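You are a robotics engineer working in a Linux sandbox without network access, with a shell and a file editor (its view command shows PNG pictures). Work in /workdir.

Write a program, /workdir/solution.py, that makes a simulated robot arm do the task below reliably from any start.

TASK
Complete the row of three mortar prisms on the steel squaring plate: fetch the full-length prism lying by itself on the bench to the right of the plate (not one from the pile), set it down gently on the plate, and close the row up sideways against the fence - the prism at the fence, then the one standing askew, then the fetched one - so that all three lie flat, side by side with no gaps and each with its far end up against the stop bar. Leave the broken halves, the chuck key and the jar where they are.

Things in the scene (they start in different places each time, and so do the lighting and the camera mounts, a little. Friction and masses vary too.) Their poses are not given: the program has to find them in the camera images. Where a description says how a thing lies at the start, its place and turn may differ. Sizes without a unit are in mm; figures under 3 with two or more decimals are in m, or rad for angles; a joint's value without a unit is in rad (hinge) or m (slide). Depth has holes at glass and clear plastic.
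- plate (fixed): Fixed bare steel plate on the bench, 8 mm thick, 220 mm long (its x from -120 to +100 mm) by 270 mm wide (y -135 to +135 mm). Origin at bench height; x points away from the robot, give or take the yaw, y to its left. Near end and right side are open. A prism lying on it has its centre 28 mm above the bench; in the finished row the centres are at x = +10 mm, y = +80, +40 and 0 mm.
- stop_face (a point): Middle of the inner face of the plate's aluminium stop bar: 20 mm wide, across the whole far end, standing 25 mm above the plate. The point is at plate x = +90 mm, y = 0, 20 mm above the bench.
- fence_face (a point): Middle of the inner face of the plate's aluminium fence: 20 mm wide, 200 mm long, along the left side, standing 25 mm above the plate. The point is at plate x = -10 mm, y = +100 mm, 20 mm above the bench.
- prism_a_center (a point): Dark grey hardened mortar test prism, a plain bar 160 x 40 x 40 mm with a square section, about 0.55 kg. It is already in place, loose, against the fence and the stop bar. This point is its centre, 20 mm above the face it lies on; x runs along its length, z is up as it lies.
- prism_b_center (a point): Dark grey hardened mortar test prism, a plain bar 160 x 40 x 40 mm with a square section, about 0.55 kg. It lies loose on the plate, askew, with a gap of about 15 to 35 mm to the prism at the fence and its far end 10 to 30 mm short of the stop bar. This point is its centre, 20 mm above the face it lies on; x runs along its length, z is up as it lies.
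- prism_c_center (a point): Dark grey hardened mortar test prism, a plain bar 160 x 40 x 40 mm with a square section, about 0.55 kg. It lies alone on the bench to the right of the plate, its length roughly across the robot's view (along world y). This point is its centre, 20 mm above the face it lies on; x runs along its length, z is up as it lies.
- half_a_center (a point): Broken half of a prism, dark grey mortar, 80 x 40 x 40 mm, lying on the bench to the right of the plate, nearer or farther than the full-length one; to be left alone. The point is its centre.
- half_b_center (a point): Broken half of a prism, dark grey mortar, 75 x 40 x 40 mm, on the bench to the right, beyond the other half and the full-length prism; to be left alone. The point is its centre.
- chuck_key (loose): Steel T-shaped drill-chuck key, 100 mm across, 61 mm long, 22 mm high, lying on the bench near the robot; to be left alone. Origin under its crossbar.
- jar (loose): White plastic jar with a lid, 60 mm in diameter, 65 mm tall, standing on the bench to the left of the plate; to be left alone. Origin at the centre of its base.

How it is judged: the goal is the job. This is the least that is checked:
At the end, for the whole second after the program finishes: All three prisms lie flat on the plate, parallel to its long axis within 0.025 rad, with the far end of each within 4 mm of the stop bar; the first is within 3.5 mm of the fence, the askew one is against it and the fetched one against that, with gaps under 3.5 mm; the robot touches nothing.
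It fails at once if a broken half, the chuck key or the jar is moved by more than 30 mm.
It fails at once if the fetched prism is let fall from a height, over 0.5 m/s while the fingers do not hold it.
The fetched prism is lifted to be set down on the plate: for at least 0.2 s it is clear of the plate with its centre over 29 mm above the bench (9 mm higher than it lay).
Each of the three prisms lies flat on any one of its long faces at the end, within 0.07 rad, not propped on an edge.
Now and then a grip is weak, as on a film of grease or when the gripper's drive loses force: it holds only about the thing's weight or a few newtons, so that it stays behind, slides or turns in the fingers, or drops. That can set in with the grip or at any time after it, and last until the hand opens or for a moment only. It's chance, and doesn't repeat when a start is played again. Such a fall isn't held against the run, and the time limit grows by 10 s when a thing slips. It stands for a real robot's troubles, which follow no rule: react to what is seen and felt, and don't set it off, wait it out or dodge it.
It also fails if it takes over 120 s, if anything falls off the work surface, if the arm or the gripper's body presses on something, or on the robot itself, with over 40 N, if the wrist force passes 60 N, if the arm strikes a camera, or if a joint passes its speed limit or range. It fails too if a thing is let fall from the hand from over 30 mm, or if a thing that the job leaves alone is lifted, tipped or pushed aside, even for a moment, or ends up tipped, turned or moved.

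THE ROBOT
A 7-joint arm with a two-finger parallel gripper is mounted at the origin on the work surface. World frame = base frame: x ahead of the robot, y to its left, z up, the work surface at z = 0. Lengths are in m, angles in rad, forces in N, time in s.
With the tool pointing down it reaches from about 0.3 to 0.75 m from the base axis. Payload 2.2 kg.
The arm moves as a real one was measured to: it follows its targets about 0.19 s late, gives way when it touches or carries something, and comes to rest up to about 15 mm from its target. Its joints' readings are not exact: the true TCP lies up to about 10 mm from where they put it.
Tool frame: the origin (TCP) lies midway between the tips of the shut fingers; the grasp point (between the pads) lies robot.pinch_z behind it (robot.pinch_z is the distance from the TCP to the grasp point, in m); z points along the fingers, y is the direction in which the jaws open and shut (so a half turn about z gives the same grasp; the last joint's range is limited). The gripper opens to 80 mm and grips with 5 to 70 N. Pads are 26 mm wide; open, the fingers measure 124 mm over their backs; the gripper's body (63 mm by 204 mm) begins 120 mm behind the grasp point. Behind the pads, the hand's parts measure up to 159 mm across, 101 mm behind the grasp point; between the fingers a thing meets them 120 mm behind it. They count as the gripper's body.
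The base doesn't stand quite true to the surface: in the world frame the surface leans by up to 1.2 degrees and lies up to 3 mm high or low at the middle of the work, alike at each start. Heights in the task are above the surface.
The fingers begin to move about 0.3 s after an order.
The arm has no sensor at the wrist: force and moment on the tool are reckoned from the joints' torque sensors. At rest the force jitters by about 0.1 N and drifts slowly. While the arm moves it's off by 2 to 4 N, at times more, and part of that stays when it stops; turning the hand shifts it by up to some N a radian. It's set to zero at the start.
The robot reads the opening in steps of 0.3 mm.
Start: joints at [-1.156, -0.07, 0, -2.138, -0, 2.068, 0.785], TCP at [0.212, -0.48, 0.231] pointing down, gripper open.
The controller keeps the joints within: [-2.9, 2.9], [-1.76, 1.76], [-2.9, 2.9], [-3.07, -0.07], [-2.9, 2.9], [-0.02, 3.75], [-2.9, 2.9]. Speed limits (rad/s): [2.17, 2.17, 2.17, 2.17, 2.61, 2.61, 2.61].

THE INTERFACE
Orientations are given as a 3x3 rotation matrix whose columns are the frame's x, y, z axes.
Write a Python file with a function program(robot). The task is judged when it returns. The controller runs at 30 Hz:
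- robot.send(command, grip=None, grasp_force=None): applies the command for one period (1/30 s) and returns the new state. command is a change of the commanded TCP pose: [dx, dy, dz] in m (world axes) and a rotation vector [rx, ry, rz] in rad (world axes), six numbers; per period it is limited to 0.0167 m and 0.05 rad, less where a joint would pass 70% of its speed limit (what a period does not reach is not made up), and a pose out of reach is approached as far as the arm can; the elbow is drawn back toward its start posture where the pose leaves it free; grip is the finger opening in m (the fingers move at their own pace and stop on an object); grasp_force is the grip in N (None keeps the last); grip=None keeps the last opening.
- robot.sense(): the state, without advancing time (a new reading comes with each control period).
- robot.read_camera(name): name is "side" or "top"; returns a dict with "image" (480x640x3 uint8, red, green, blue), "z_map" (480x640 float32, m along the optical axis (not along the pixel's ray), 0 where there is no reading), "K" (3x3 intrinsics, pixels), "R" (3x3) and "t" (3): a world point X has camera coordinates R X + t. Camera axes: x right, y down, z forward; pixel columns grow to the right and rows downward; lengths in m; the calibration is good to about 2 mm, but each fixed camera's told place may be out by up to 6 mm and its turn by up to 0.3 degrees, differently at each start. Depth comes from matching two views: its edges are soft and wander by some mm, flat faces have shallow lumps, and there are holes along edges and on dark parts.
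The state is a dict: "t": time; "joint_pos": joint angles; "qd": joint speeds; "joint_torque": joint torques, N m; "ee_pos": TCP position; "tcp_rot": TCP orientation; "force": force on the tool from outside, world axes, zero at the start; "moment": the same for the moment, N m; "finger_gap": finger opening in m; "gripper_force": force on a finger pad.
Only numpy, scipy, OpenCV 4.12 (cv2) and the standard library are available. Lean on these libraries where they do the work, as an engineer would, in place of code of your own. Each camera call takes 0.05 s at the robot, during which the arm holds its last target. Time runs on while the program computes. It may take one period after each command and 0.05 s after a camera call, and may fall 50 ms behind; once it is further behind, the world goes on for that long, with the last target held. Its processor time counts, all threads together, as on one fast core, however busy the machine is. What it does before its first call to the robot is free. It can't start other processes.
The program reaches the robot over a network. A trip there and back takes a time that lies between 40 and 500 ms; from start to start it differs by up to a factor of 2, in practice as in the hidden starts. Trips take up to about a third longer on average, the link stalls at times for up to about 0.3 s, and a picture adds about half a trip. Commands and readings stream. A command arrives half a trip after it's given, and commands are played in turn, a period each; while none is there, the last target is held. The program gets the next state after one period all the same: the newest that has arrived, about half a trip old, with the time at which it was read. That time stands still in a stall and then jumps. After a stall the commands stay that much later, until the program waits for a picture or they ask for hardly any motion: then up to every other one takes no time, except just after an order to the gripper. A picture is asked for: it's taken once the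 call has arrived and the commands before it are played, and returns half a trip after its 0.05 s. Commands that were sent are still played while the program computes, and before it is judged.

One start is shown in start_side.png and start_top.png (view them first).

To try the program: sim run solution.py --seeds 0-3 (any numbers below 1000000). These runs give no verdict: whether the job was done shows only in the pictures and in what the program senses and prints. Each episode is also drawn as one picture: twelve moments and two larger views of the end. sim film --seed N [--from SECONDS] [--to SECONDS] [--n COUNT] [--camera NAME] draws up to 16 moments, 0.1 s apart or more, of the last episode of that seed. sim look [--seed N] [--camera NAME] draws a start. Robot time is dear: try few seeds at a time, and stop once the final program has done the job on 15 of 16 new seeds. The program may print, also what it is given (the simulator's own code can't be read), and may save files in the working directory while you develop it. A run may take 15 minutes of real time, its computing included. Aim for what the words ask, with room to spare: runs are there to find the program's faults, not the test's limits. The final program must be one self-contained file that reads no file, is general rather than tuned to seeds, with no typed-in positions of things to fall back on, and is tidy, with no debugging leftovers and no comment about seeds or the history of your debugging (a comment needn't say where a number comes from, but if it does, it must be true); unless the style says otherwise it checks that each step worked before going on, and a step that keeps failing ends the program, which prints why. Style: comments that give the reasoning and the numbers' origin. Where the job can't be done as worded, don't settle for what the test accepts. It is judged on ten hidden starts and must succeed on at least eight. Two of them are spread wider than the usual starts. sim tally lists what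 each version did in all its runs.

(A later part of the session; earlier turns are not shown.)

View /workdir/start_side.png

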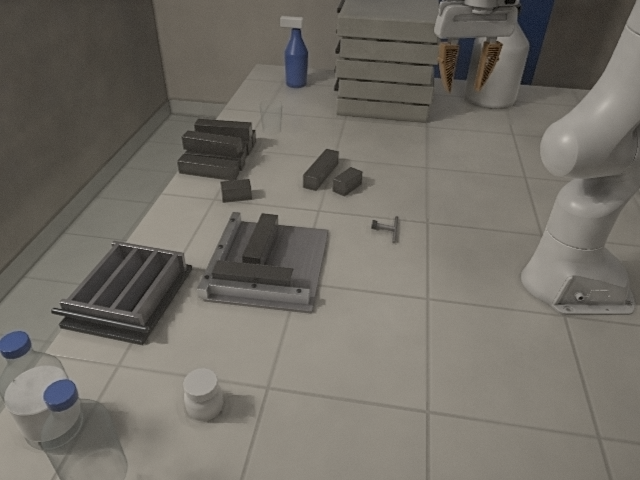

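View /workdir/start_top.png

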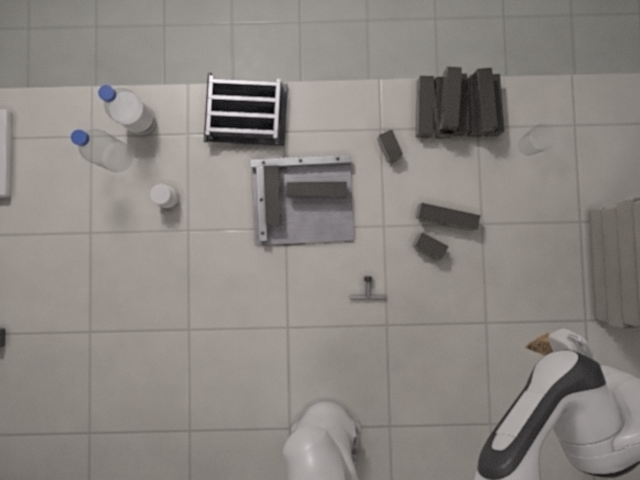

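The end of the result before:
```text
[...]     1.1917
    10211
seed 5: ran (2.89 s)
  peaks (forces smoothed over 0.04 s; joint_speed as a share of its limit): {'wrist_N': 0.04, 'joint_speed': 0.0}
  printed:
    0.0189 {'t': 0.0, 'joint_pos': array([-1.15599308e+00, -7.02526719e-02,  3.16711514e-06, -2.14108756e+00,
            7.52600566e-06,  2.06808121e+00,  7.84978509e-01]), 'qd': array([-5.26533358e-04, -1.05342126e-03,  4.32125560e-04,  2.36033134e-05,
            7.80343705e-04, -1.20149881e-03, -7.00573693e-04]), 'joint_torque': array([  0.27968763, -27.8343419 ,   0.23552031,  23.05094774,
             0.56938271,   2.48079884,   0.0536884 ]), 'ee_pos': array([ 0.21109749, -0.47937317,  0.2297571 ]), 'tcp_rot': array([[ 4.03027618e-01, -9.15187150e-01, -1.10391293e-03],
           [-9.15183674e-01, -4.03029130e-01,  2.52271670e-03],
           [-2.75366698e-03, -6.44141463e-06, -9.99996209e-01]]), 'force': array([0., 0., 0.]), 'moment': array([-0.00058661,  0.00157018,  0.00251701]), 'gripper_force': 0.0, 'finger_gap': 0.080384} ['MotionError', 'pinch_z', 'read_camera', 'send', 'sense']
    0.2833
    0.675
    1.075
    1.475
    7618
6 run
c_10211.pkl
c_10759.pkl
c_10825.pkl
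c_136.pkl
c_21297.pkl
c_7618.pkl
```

```bash
cd /workdir; cd data; mv c_136.pkl s0.pkl; mv c_21297.pkl s1.pkl; mv c_10759.pkl s2.pkl; mv c_10825.pkl s3.pkl; mv c_10211.pkl s4.pkl; mv c_7618.pkl s5.pkl; cd ..; cat > v.py <<'E'
import pickle,numpy as np,cv2,sys
d=pickle.load(open(f'data/s{sys.argv[1]}.pkl','rb'))
rows=[]
for n,c in d[:2]:
    K,R,t=c['K'],c['R'],c['t']; print(n,K,-R.T@t,R)
    v,u=np.mgrid[:480,:640]; z=c['z_map']
    P=(np.stack([(u-K[0,2])/K[0,0]*z,(v-K[1,2])/K[1,1]*z,z],-1)-t)@R
    h=cv2.applyColorMap(np.clip((P[...,2]+.015)/.08*255,0,255).astype('u1'),cv2.COLORMAP_TURBO); h[z==0]=0
    sl=(slice(50,320),slice(200,540)) if n=='top' else (slice(100,370),slice(120,460))
    rows.append(cv2.resize(np.hstack([c['image'][...,::-1][sl],h[sl]]),None,fx=2.4,fy=2.4,interpolation=cv2.INTER_NEAREST))
cv2.imwrite('m.png',np.vstack(rows))
for i in (0,1):
    a,b=d[i][1],d[i+2][1]; m=(a['z_map']>0)&(b['z_map']>0)
    print(np.median(np.abs(a['z_map']-b['z_map'])[m]), np.std(a['image'].astype(float)-b['image']))
E
python3 v.py 0
```

View /workdir/m.png

```text
top [[447.28557708   0.         324.22389066]
 [  0.         447.28557708 238.11297897]
 [  0.           0.           1.        ]] [ 0.45786316 -0.00151234  1.18906339] [[-0.00733489 -0.99997207  0.00143743]
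 [-0.99859723  0.00724941 -0.05245018]
 [ 0.05243829 -0.00182013 -0.99862251]]
side [[528.63285466   0.         317.8129588 ]
 [  0.         528.63285466 239.31004847]
 [  0.           0.           1.        ]] [0.37174092 0.9058396  0.72887244] [[-0.98333375 -0.17971489  0.02751888]
 [-0.1288429   0.58203836 -0.80288907]
 [ 0.12827408 -0.79305353 -0.59549295]]
0.0024991035 1.9014408013618334
0.0029255152 2.005491338309355
```

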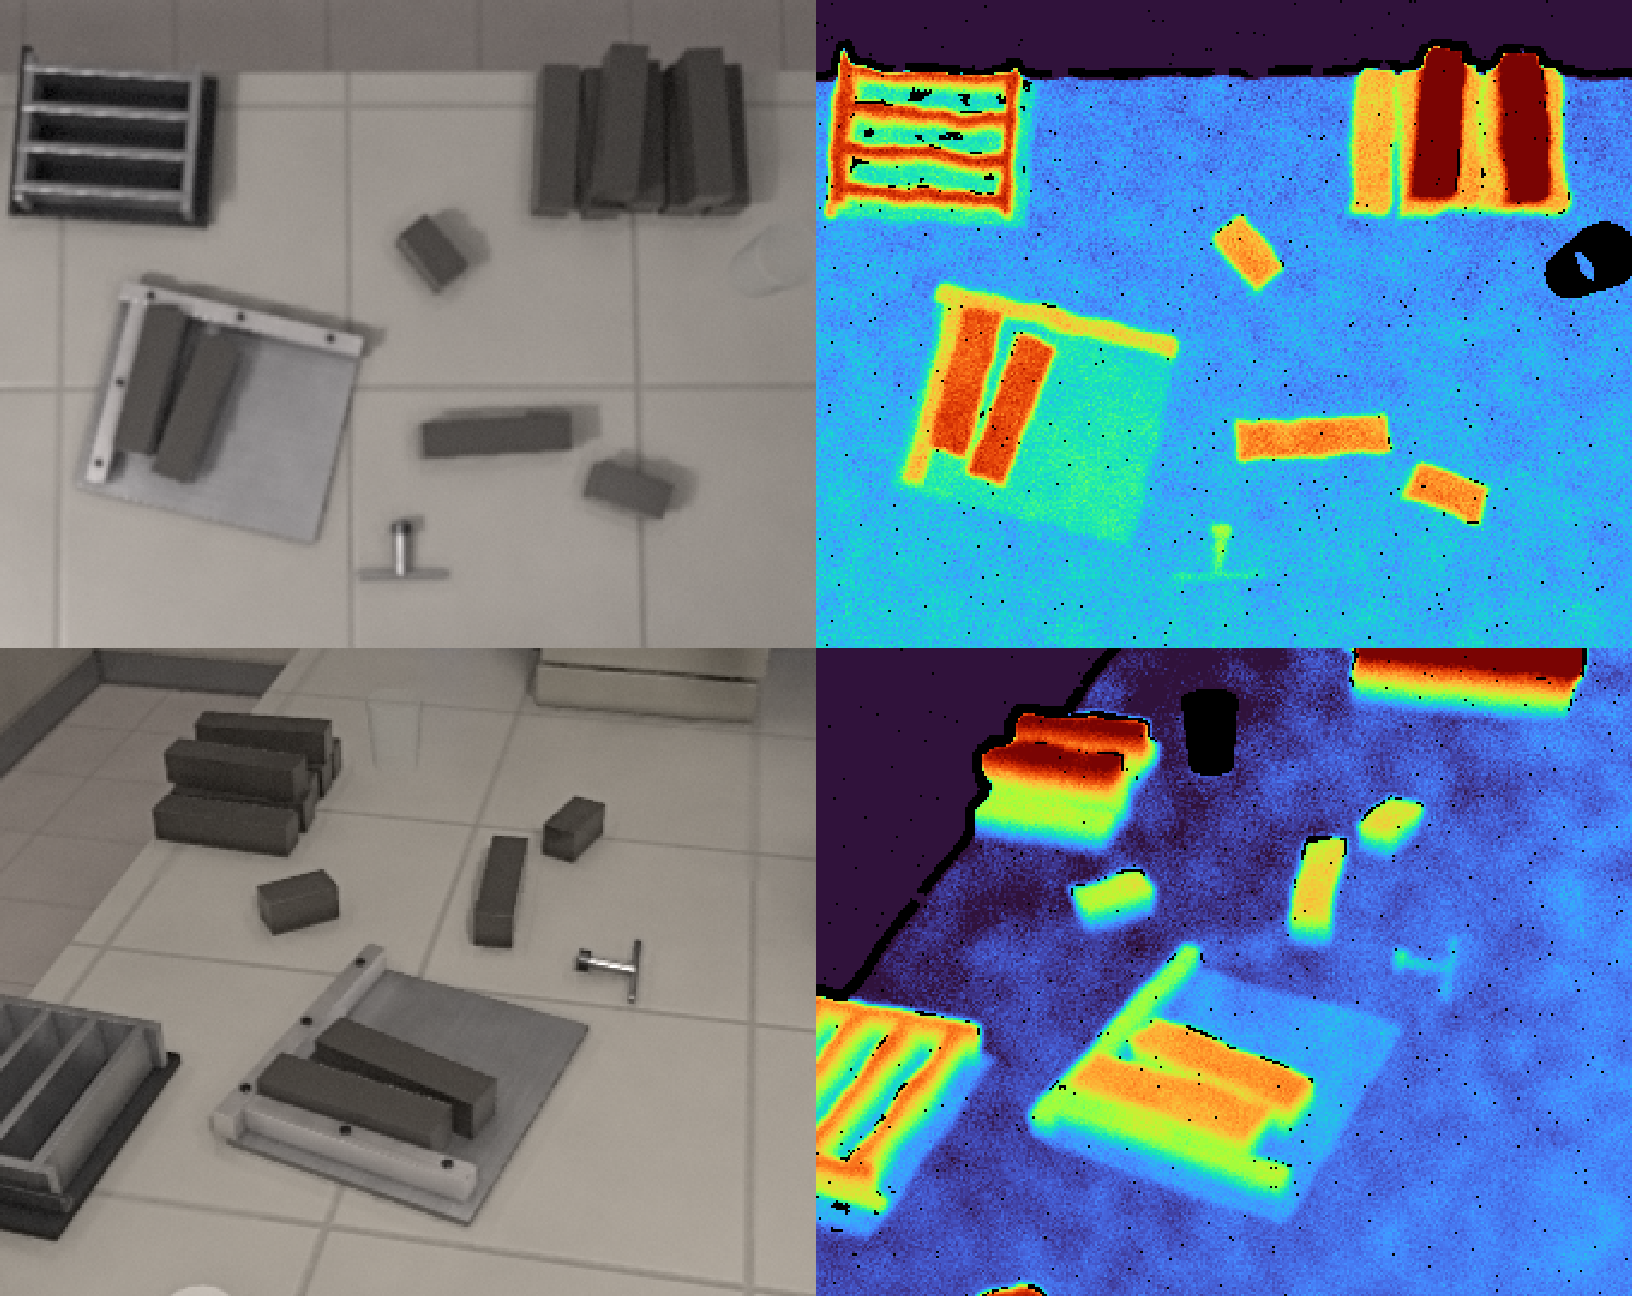

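```bash
cd /workdir; for s in $(seq 12 59); do sim look --seed $s --camera top >/dev/null; done; python3 -c "
import cv2,numpy as np
for k in range(2):
  im=[cv2.imread(f'pics/look_{i}.png') for i in range(13+24*k,37+24*k)]
  im=[cv2.putText(cv2.convertScaleAbs(i[90:330,190:570],alpha=1.3),str(12+24*k+j),(5,230),0,.7,(0,0,255),2) for j,i in enumerate(im)]
  cv2.imwrite(f'm{k}.png',np.vstack([np.hstack(im[i:i+4]) for i in range(0,24,4)]))"; sim tally
```

View /workdir/m0.png

View /workdir/m1.png

```text
version 1, cap.py: 6 runs, on seeds 0-5; peak wrist force 0 N, highest fall 0 mm, largest shift of a thing to be left alone 0 mm
The program as it stands hasn't run.
```

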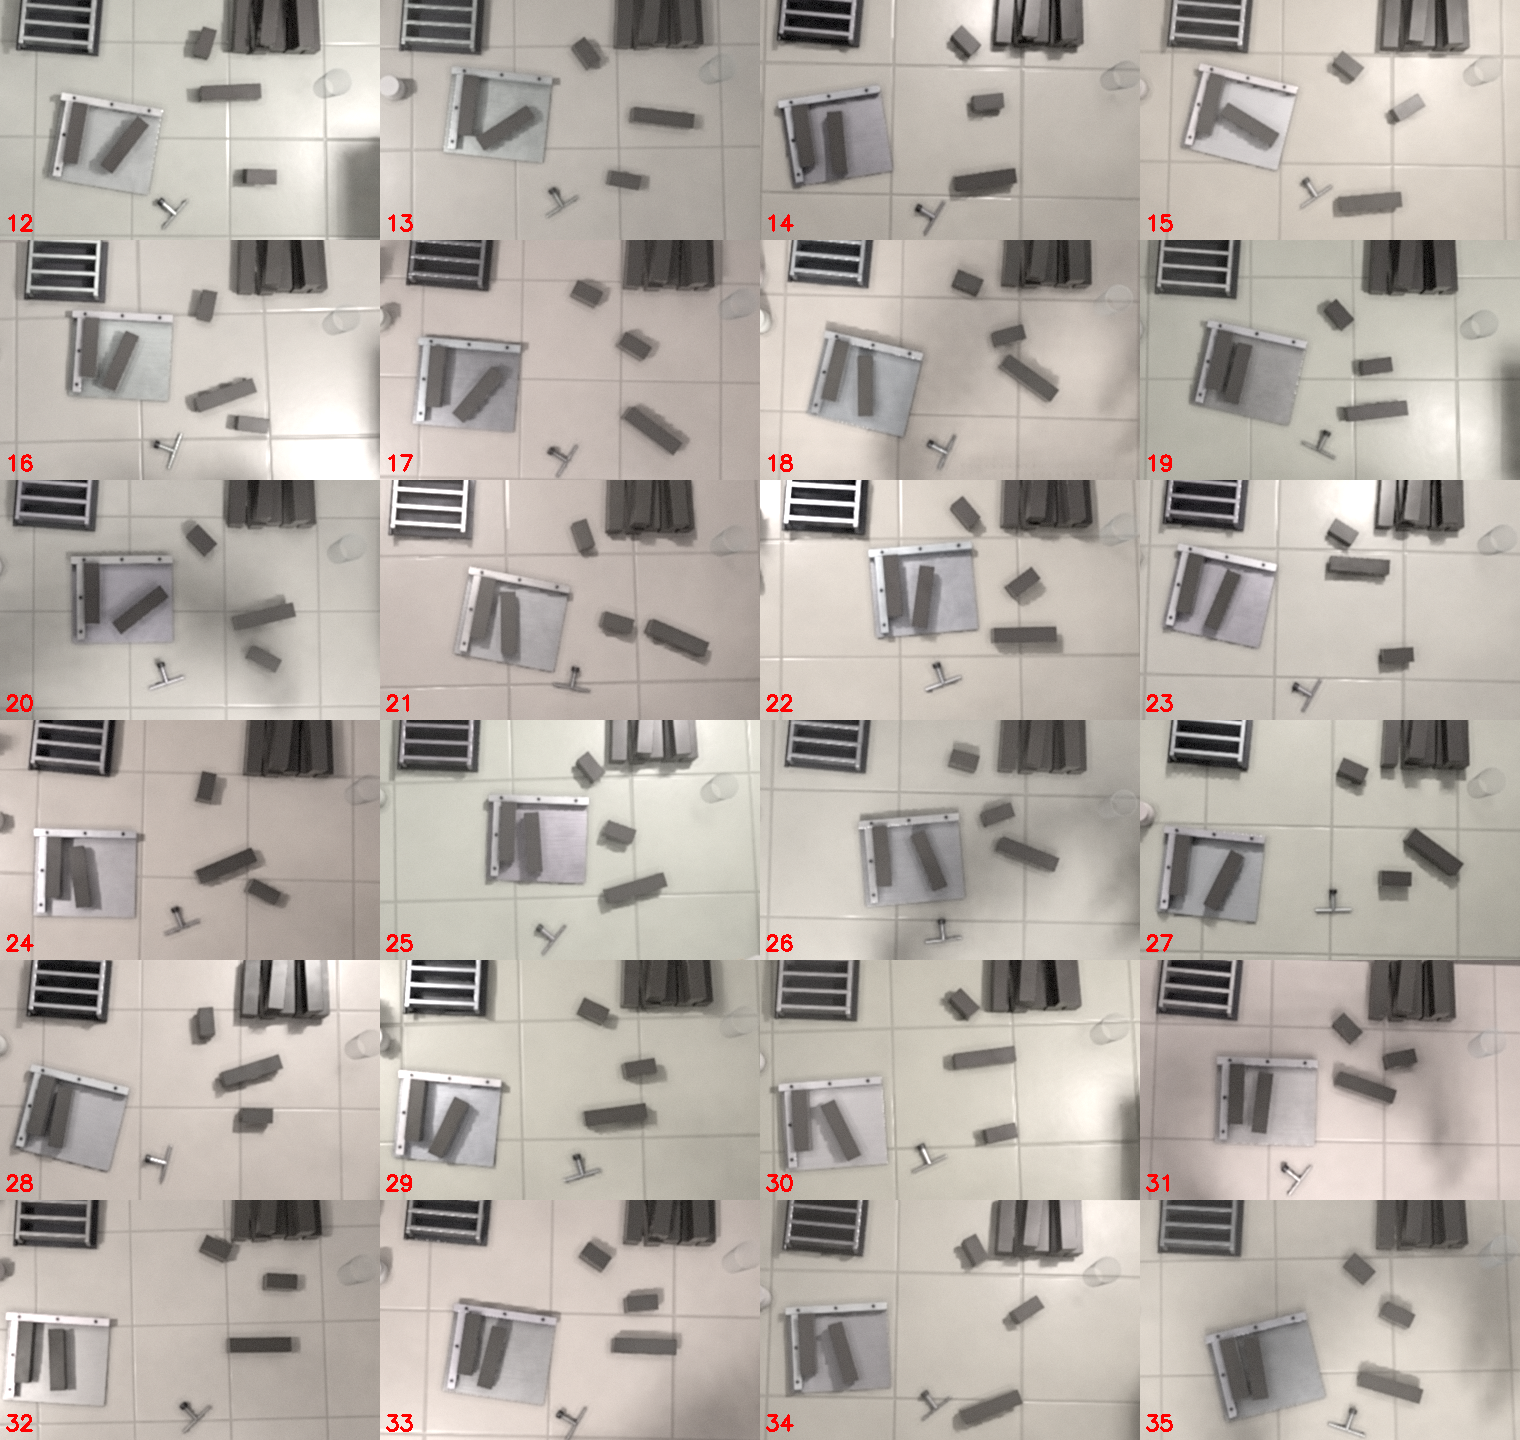

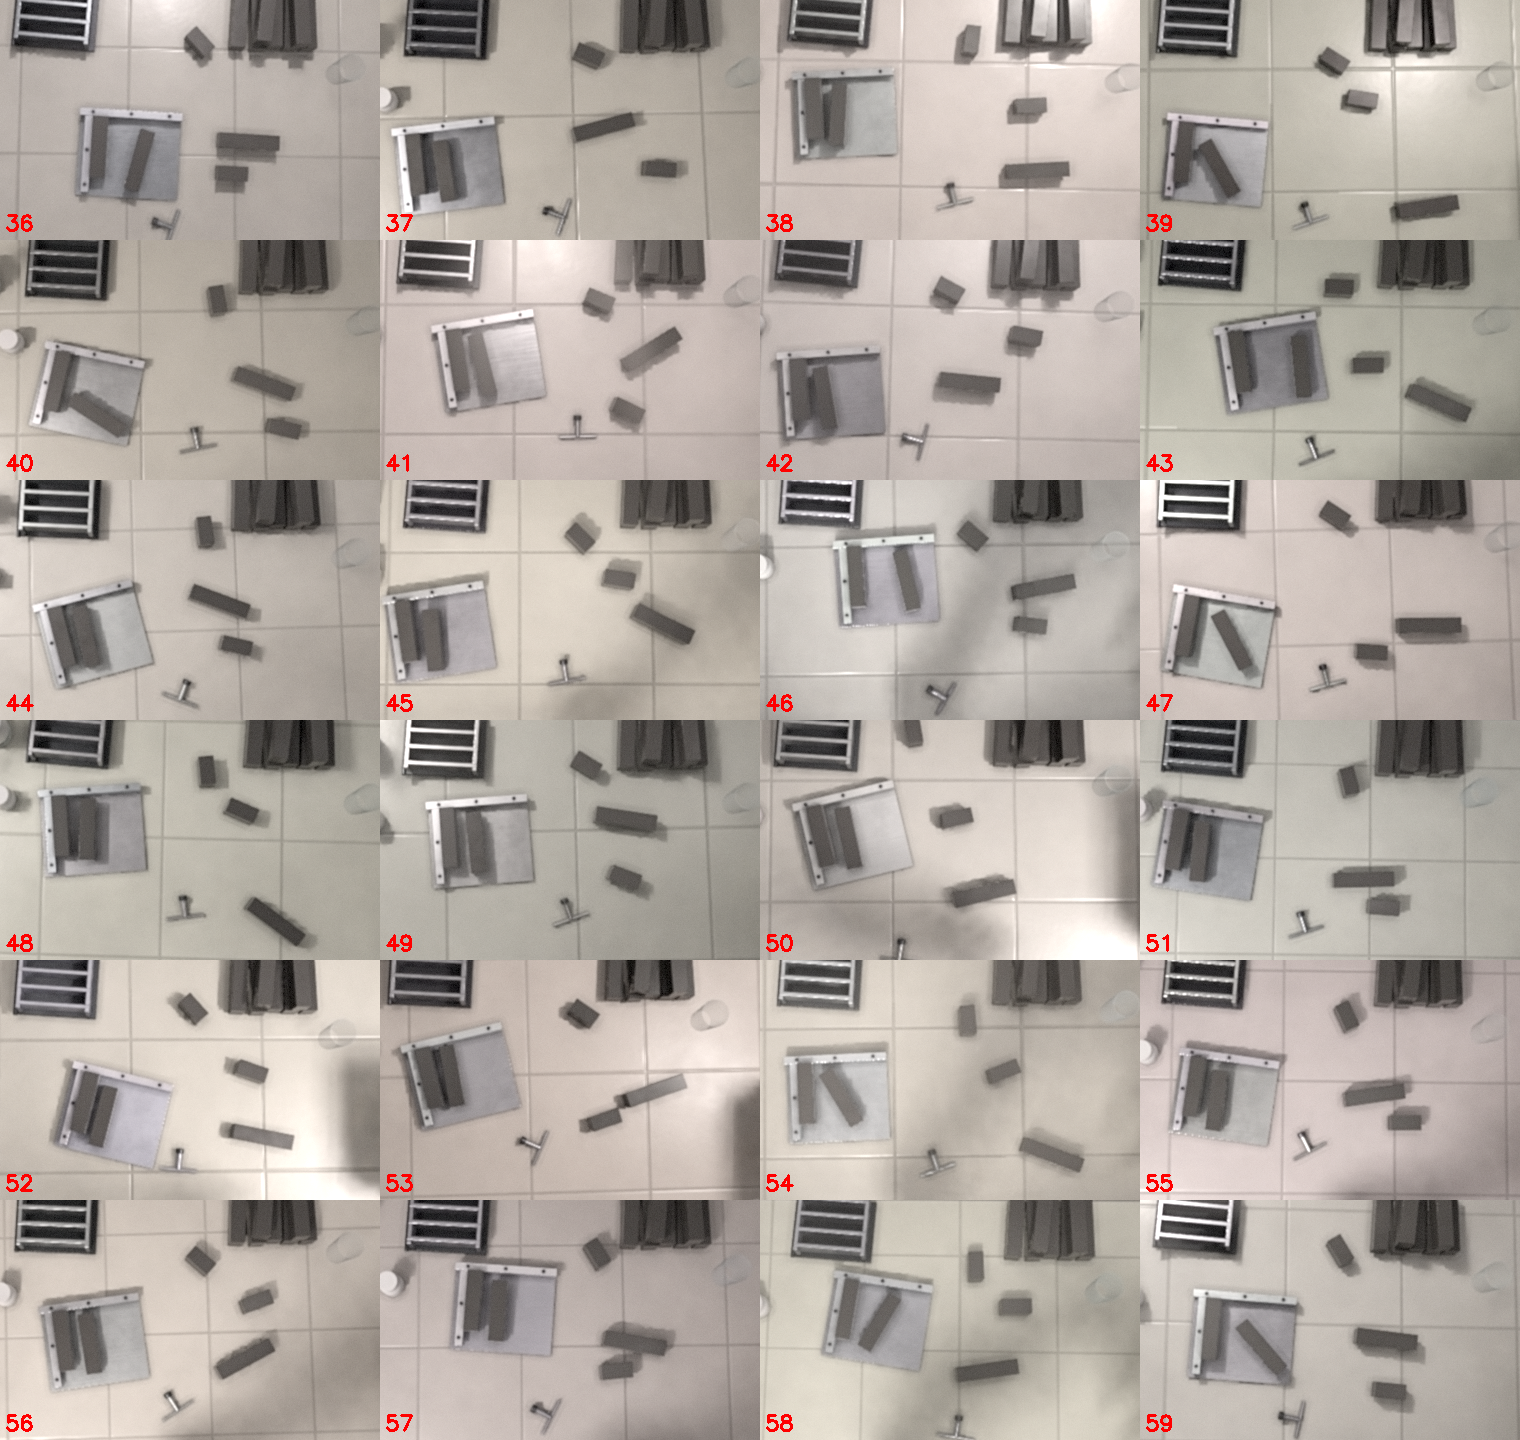

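```bash
cd /workdir; cat > vis.py <<'E'
import cv2
import numpy as np
from scipy import ndimage
from scipy.optimize import least_squares
from scipy.spatial.transform import Rotation

cv2.setNumThreads(1)

# Sizes from the task description (m). Poses in the plane are (x, y, yaw).
LENGTH, WIDTH = 0.160, 0.040            # a prism; it is as high as it is wide
PLATE_TOP, BAR_TOP = 0.008, 0.033
STOP_X, FENCE_Y = 0.090, 0.100          # inner faces, plate frame
PLATE_BOX = (-0.120, 0.100, -0.135, 0.135)      # x from, x to, y from, y to
STOP_BOX = (STOP_X, STOP_X + 0.020, -0.135, 0.135)
FENCE_BOX = (-0.110, STOP_X, FENCE_Y, FENCE_Y + 0.020)
PRISM_BOX = (-LENGTH / 2, LENGTH / 2, -WIDTH / 2, WIDTH / 2)
ROW_X, ROW_Y = 0.010, (0.080, 0.040, 0.0)       # centres in the finished row

# The height map covers the arm's reach in front of it, at about one cell per pixel of the top camera.
CELL = 0.0025
MAP_X, MAP_Y = np.arange(0.20, 0.85, CELL), np.arange(-0.60, 0.50, CELL)
MAP_XY = np.stack(np.meshgrid(MAP_X, MAP_Y, indexing="ij"), -1)


class Failure(Exception):
    """A step that cannot be completed; the text says why."""


def turn(yaw):
    c, s = np.cos(yaw), np.sin(yaw)
    return np.array([[c, -s], [s, c]])


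def to_world(pose, xy):
    return np.asarray(xy) @ turn(pose[2]).T + pose[:2]


def to_local(pose, xy):
    return (np.asarray(xy) - pose[:2]) @ turn(pose[2])


def fold(yaw):
    """A prism and a grasp are the same after half a turn: bring yaw into +-90 degrees."""
    return (yaw + np.pi / 2) % np.pi - np.pi / 2


def compose(pose, local):
    return np.array([*to_world(pose, local[:2]), pose[2] + local[2]])


def relative(pose, other):
    return np.array([*to_local(pose, other[:2]), fold(other[2] - pose[2])])


def corners(box):
    x0, x1, y0, y1 = box
    return np.array([[x0, y0], [x1, y0], [x1, y1], [x0, y1]])


def outside(box, xy):
    """Distance of points from a rectangle, negative inside it."""
    x0, x1, y0, y1 = box
    dx = np.maximum(x0 - xy[..., 0], xy[..., 0] - x1)
    dy = np.maximum(y0 - xy[..., 1], xy[..., 1] - y1)
    return np.where((dx > 0) & (dy > 0), np.hypot(dx, dy), np.maximum(dx, dy))


def cover(box, xy):
    """1 inside a rectangle and 0 outside, with an edge as soft as those in the depth images."""
    return 0.5 - 0.5 * np.tanh(outside(box, xy) / 0.003)


class View:
    """One picture, with heights measured from the bench as this same camera sees it.

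    That cancels both the lean of the bench and the error in the camera's told height.
    """

    def __init__(self, shot, bench=None):
        self.K, self.R, self.t = shot["K"], shot["R"], shot["t"]
        self.image = shot["image"]
        self.grey = cv2.cvtColor(self.image, cv2.COLOR_RGB2GRAY).astype(np.float32)
        self.eye = -self.R.T @ self.t
        depth = shot["z_map"]
        v, u = np.indices(depth.shape, dtype=np.float32)
        rays = np.stack([u, v, np.ones_like(u)], -1) @ (self.R.T @ np.linalg.inv(self.K)).T.astype(np.float32)
        self.cloud = rays * depth[..., None] + self.eye.astype(np.float32)
        self.valid = depth > 0
        self.bench = self.fit_bench() if bench is None else bench
        self.height = np.where(self.valid, self.cloud[..., 2] - self.bench_z(self.cloud[..., :2]), 0).astype(np.float32)

    def fit_bench(self):
        """Plane z = a x + b y + c through the bench, shedding what stands on it in narrowing bands."""
        p = self.cloud[::4, ::4][self.valid[::4, ::4]].astype(float)
        p = p[outside((0.25, 0.72, -0.50, 0.45), p[:, :2]) < 0]
        terms, plane = np.c_[p[:, :2], np.ones(len(p))], np.zeros(3)
        for band in (0.025, 0.012, 0.006, 0.005, 0.005):
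            near = np.abs(p[:, 2] - terms @ plane) < band
            plane = np.linalg.lstsq(terms[near], p[near, 2], rcond=None)[0]
        return plane

    def bench_z(self, xy):
        return xy[..., 0] * self.bench[0] + xy[..., 1] * self.bench[1] + self.bench[2]

    def pixels(self, xy, height):
        """Where points at a height over the bench appear in the picture."""
        p = np.concatenate([xy, (self.bench_z(xy) + height)[..., None]], -1)
        p = (p @ self.R.T + self.t) @ self.K.T
        return p[..., :2] / p[..., 2:]

    def height_map(self):
        """Heights on the map grid, free of parallax at the level of the prisms' tops; holes are filled in."""
        uv = self.pixels(MAP_XY, WIDTH).astype(np.float32)
        known = self.valid.astype(np.float32)
        filled = cv2.blur(self.height, (5, 5)) / np.maximum(cv2.blur(known, (5, 5)), 1e-3)
        return cv2.remap(np.where(self.valid, self.height, filled), uv, None, cv2.INTER_LINEAR)


def best_match(chart, pattern, reach, yaws):
    """Slide pattern(xy), a weight around its own origin, over a map at each yaw; returns (score, pose)."""
    step = 2 * CELL
    chart = cv2.blur(chart.astype(np.float32), (3, 3))[::2, ::2]
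    axis = np.arange(-round(reach / step), round(reach / step) + 1) * step
    grid = np.stack(np.meshgrid(axis, axis, indexing="ij"), -1)
    best = (-np.inf, None)
    for yaw in yaws:
        scores = cv2.filter2D(chart, -1, pattern(grid @ turn(yaw)).astype(np.float32), borderType=cv2.BORDER_CONSTANT)
        i, j = np.unravel_index(scores.argmax(), scores.shape)
        if scores[i, j] > best[0]:
            best = (scores[i, j], np.array([MAP_X[2 * i], MAP_Y[2 * j], yaw]))
    return best


def plate_relief(xy):
    """Height of the plate with its two bars and the first prism, in the plate frame."""
    bars = np.minimum(cover(STOP_BOX, xy) + cover(FENCE_BOX, xy), 1)
    return (PLATE_TOP * cover(PLATE_BOX, xy) * (1 - bars) + BAR_TOP * bars
            + WIDTH * cover(PRISM_BOX, xy - (ROW_X, ROW_Y[0])))


def plate_certain(xy):
    """The part of the plate and its rim where the askew prism cannot be."""
    return (outside(PLATE_BOX, xy) < 0.025) & (outside((-0.140, STOP_X - 0.004, -0.150, 0.056), xy) > 0)


def find_plate(view, heights):
    def pattern(xy):
        # Zero-mean over the L of bars and its surround, so that a broad lump such as the pile scores nothing.
        relief, known = plate_relief(xy), plate_certain(xy) | (outside(STOP_BOX, xy) < 0.015)
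        return (relief - relief[known].mean()) * known

    _, pose = best_match(np.clip(heights, 0, 0.05), pattern, 0.21, np.radians(np.arange(-45, 46, 3)))
    use = view.valid & (np.abs(view.cloud[..., :2] - pose[:2]).max(-1) < 0.23)
    xy, seen = view.cloud[use][:, :2].astype(float), view.height[use]
    use = plate_certain(to_local(pose, xy))
    fit = least_squares(lambda p: plate_relief(to_local(p, xy[use])) - seen[use], pose,
                        loss="soft_l1", f_scale=0.004, x_scale=(1, 1, 10))
    if np.median(np.abs(fit.fun)) > 0.005:      # twice the depth noise
        raise Failure("nothing in the top view matches the plate")
    return fit.x


def outline(view, pose, base):
    """Points on a prism's outline as the camera sees it: (xy in its frame, height, outward normal)."""
    along, across = np.linspace(-0.070, 0.070, 29), np.linspace(-0.012, 0.012, 7)
    xy = np.vstack([np.c_[along, np.full(29, s * WIDTH / 2)] for s in (1, -1)]
                   + [np.c_[np.full(7, s * LENGTH / 2), across] for s in (1, -1)])
    normal = np.repeat([[0, 1], [0, -1], [1, 0], [-1, 0]], (29, 29, 7, 7), axis=0)
    # A side that faces the camera shows, so there the outline is its lower edge.
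    facing = ((to_local(pose, view.eye[:2]) - xy) * normal).sum(1) > 0
    return xy, np.where(facing, base, base + WIDTH), normal


def edge_offsets(view, pose, xy, height, normal):
    """How far out from each expected outline point the picture steps from dark to light, and how strongly."""
    reach = np.arange(-0.007, 0.00701, 0.0005)
    probes = xy[:, None] + reach[None, :, None] * normal[:, None]
    uv = view.pixels(to_world(pose, probes), height[:, None])
    grey = ndimage.map_coordinates(view.grey, (uv[..., 1], uv[..., 0]), order=1, mode="nearest")
    # In log brightness the step from prism to shadow is not swamped by that from shadow to light.
    slope = ndimage.gaussian_filter1d(np.log(grey + 5), 2.5, axis=1, order=1, mode="nearest")
    peak = slope.argmax(1)
    inner = (peak > 0) & (peak < len(reach) - 1)
    return reach[peak], slope.max(1) * inner


def refine_prism(view, pose, base, neighbours=()):
    """Sharpen a pose got from depth, whose edges wander by some mm, on the edges in the colour picture."""
    start = pose
    for _ in range(2):
        xy, height, normal = outline(view, pose, base)
        offset, strength = edge_offsets(view, pose, xy, height, normal)
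        use = strength > 0.008
        for other in neighbours:                # no edge shows between two prisms that lie close
            use &= outside(PRISM_BOX, to_local(other, to_world(pose, xy))) > 0.008
        found, normal = to_world(pose, xy + offset[:, None] * normal)[use], normal[use]

        def misfit(p):
            # The weak pull to the depth pose only matters where edges are missing.
            return np.r_[((to_local(p, found) - xy[use]) * normal).sum(1), 0.2 * (p - start) * (1, 1, 0.05)]

        pose = least_squares(misfit, pose, loss="cauchy", f_scale=0.001, x_scale=(1, 1, 10)).x
    return pose


def prism_pattern(xy):
    """+1 spread over a prism's top and -1 over a 15 mm band around it."""
    gap = outside(PRISM_BOX, xy)
    top, band = gap < 0, (gap > 0.002) & (gap < 0.015)
    return top / top.sum() - band / band.sum()


def find_prisms(view, heights, plate):
    """The full-length prisms other than the one at the fence and the pile, best match first."""
    local = to_local(plate, MAP_XY)
    fixed = np.minimum.reduce([outside(STOP_BOX, local), outside(FENCE_BOX, local),
                               outside(PRISM_BOX, local - (ROW_X, ROW_Y[0]))]) < 0.003
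    # The pile, the mould, the jar and the arm all rise above a single prism; they go with all that adjoins them.
    raised = cv2.blur(heights, (3, 3)) > 0.026
    labels, _ = ndimage.label(cv2.dilate(raised.astype(np.uint8), np.ones((5, 5), np.uint8)))
    high = ndimage.binary_erosion(heights > 0.065, iterations=2)
    clutter = np.isin(labels, labels[high]) & (outside(PLATE_BOX, local) > 0.020)
    # Only what lies on the plate or to the right of its fence counts.
    chart = np.clip((heights - 0.018) / 0.016, 0, 1) * ~(fixed | clutter) * (local[..., 1] < FENCE_Y)
    found = []
    while len(found) < 3:
        score, pose = best_match(chart, prism_pattern, 0.10, np.radians(np.arange(-90, 90, 5)))
        near = outside(PRISM_BOX, to_local(pose, MAP_XY)) < 0.012
        xy, seen = MAP_XY[near], chart[near]
        pose = least_squares(lambda p: cover(PRISM_BOX, to_local(p, xy)) - seen, pose, loss="soft_l1", f_scale=0.2,
                             x_scale=(1, 1, 10), max_nfev=12).x
        own = to_local(pose, MAP_XY)
        # A whole prism is solid from end to end; a half, or two halves in line, leaves a low stretch.
        spine = (np.abs(own[..., 0]) < 0.072) & (np.abs(own[..., 1]) < 0.012)
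        slices = ndimage.mean(chart[spine], (own[spine][:, 0] // 0.006).astype(int) + 12, np.arange(24))
        chart = chart * (outside(PRISM_BOX, own) > 0.003)
        if score < 0.55:
            break
        if slices.min() > 0.6:
            found.append((pose, float(np.median(heights[spine]))))
    return found
E
cat > t1.py <<'E'
import pickle,time,sys
from vis import *
ims=[]
for s in range(6):
  d=pickle.load(open(f'data/s{s}.pkl','rb'))
  for k in (0,2):
    t=time.process_time()
    v=View(d[k][1]); H=v.height_map(); t1=time.process_time(); pl=find_plate(v,H); t2=time.process_time()
    ps=find_prisms(v,H,pl); t3=time.process_time()
    A0=compose(pl,(ROW_X,ROW_Y[0],0))
    al=[A0]+[p for p,_ in ps]; bs=[.008]+[.008*(outside(PLATE_BOX,to_local(pl,p[:2]))<0) for p,_ in ps]
    rf=[refine_prism(v,p,b,[o for o in al if o is not p]) for p,b in zip(al,bs)]
    f=lambda p:np.round(np.r_[p[:2]*1000,np.degrees(p[2])],1)
    print(s,np.round(v.bench,4),f(pl),[ (f(relative(pl,r)),f(relative(p,r))) for p,r in zip(al,rf)],[round(h,3) for _,h in ps],np.round([t1-t,t2-t1,t3-t2,time.process_time()-t3],2))
  im=cv2.resize(v.image[...,::-1],None,fx=3,fy=3,interpolation=cv2.INTER_CUBIC)
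  def dr(p,b,h,c): cv2.polylines(im,[np.int32((v.pixels(to_world(p,corners(b)),h)*3+1)*16)],True,c,1,cv2.LINE_AA,4)
  dr(pl,PLATE_BOX,.008,(0,255,0));dr(pl,STOP_BOX,.033,(0,255,0));dr(pl,FENCE_BOX,.033,(0,255,0))
  for r,b in zip(rf,bs): dr(r,PRISM_BOX,b+.04,(0,0,255))
  ims.append(im[420:900,660:1500])
cv2.imwrite('m.png',np.vstack([np.hstack(ims[i:i+2]) for i in (0,2,4)]))
E
python3 t1.py | sed 's/array//g'
```

View /workdir/m.png

```text
0 [-0.0117  0.0025  0.0101] [568.5  81.4 -13.9] [(([12.2, 79.7,  0.2]), ([ 2.2, -0.3,  0.2])), (([  40.4, -295.5,  -72.5]), ([0.8, 3.6, 0.8])), (([-7.9, 19.6, -6.9]), ([ 1.5, -5.2,  0.1]))] [0.041, 0.048] [0.02 0.11 0.27 0.01]
0 [-0.0113  0.0027  0.0099] [568.9  81.9 -14. ] [(([11.7, 79.2,  0.1]), ([ 1.7, -0.8,  0.1])), (([  40.3, -295.8,  -72.6]), ([ 0.7,  3.3, -0.1])), (([-8. , 19.2, -6.8]), ([ 1. , -4.8, -0.4]))] [0.041, 0.048] [0.01 0.1  0.26 0.01]
1 [-0.0119  0.0062  0.0079] [579.1 107.3  12.8] [(([14.2, 78.3,  0.3]), ([ 4.2, -1.7,  0.3])), (([-157.7, -293.6,  -82.6]), ([-0.2,  2. ,  0.3])), (([-19.3,  -1.6,   1.6]), ([ 0.4, -1.9, -0.2]))] [0.039, 0.048] [0.01 0.1  0.25 0.01]
1 [-0.0136  0.0066  0.0087] [578.9 107.2  13. ] [(([14.6, 78.4,  0.3]), ([ 4.6, -1.6,  0.3])), (([-158.2, -292.8,  -82.6]), ([0.3, 2.1, 0.6])), (([-19.6,  -1.4,   1.5]), ([ 1.1, -1.3, -0. ]))] [0.04, 0.048] [0.01 0.1  0.25 0.01]
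2 [-0.0089  0.0021  0.0061] [568.2 164.2 -11.7] [(([ 8.7, 77.4,  0.3]), ([-1.3, -2.6,  0.3])), (([-14.9,  13.3,  -5.6]), ([-1.3, -4.9, -0.7])), (([ 122.3, -426.9,  -86.8]), ([ 1.1, -1.3,  0.1]))] [0.048, 0.04] [0.01 0.1  0.26 0.01]
2 [-0.0083  0.0024  0.006 ] [568.5 164.4 -11.9] [(([ 7.9, 77.1,  0.4]), ([-2.1, -2.9,  0.4])), (([-15.1,  13.2,  -5.1]), ([-0.9, -4.8, -0.6])), (([ 122.9, -427.2,  -86.7]), ([ 0.1, -1.4,  0.3]))] [0.047, 0.039] [0.01 0.1  0.25 0.01]
3 [-0.0126 -0.0019  0.0099] [498.3 136.    2.7] [(([ 8.6, 77.6, -0.1]), ([-1.4, -2.4, -0.1])), (([  -9.5, -355.6,  -68.2]), ([ 0.9, -1.2,  0.6])), (([-15.1, -90.1,   5.9]), ([-0.8, -1.4, -1.1]))] [0.04, 0.048] [0.01 0.09 0.25 0.01]
3 [-0.0112 -0.0022  0.0091] [498.1 136.6   2.5] [(([ 8.5, 76.9,  0.3]), ([-1.5, -3.1,  0.3])), (([  -8.2, -356.2,  -68. ]), ([ 0.3, -0.5, -1.1])), (([-14.5, -91. ,   6.2]), ([ 0.2, -2.3,  0.2]))] [0.04, 0.048] [0.01 0.1  0.25 0.01]
4 [-0.0129  0.0004  0.    ] [545.8 140.7 -11.9] [(([10.2, 80.2, -0.5]), ([ 0.2,  0.2, -0.5])), (([ -70.3, -450.2,   84.5]), ([-1.2, -1.4,  0.2])), (([ 5.2, 14.9, -0.5]), ([ 7.9, -2.5,  0.2]))] [0.041, 0.048] [0.01 0.09 0.25 0.01]
4 [-0.014   0.0005  0.0005] [546.1 141.2 -12. ] [(([ 9.9, 79.6, -0.4]), ([-0.1, -0.4, -0.4])), (([-1.6, 20. ,  0.7]), ([1.2, 2.9, 1.3])), (([ -69.8, -450.6,   84.7]), ([ 0. , -0.9,  0.9]))] [0.048, 0.04] [0.01 0.09 0.24 0.01]
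5 [-0.0105  0.0016  0.0023] [544.5  92.2  -6.3] [(([11. , 77.8,  0.3]), ([ 1. , -2.2,  0.3])), (([-19.9,   1.8,   8.4]), ([-0.2, -3.7, -3.8])), (([ 116.6, -380.1,  -80.9]), ([1.2, 7.1, 0.5]))] [0.047, 0.04] [0.01 0.09 0.24 0.02]
5 [-0.011   0.0016  0.0025] [544.8  92.4  -6.3] [(([10.5, 77.7,  0.1]), ([ 0.5, -2.3,  0.1])), (([ 114.9, -380.6,  -78.8]), ([1.8, 5.7, 3.2])), (([-20.5,   1.2,   8.2]), ([-0.5, -3.9, -2.9]))] [0.039, 0.047] [0.01 0.09 0.24 0.02]
```

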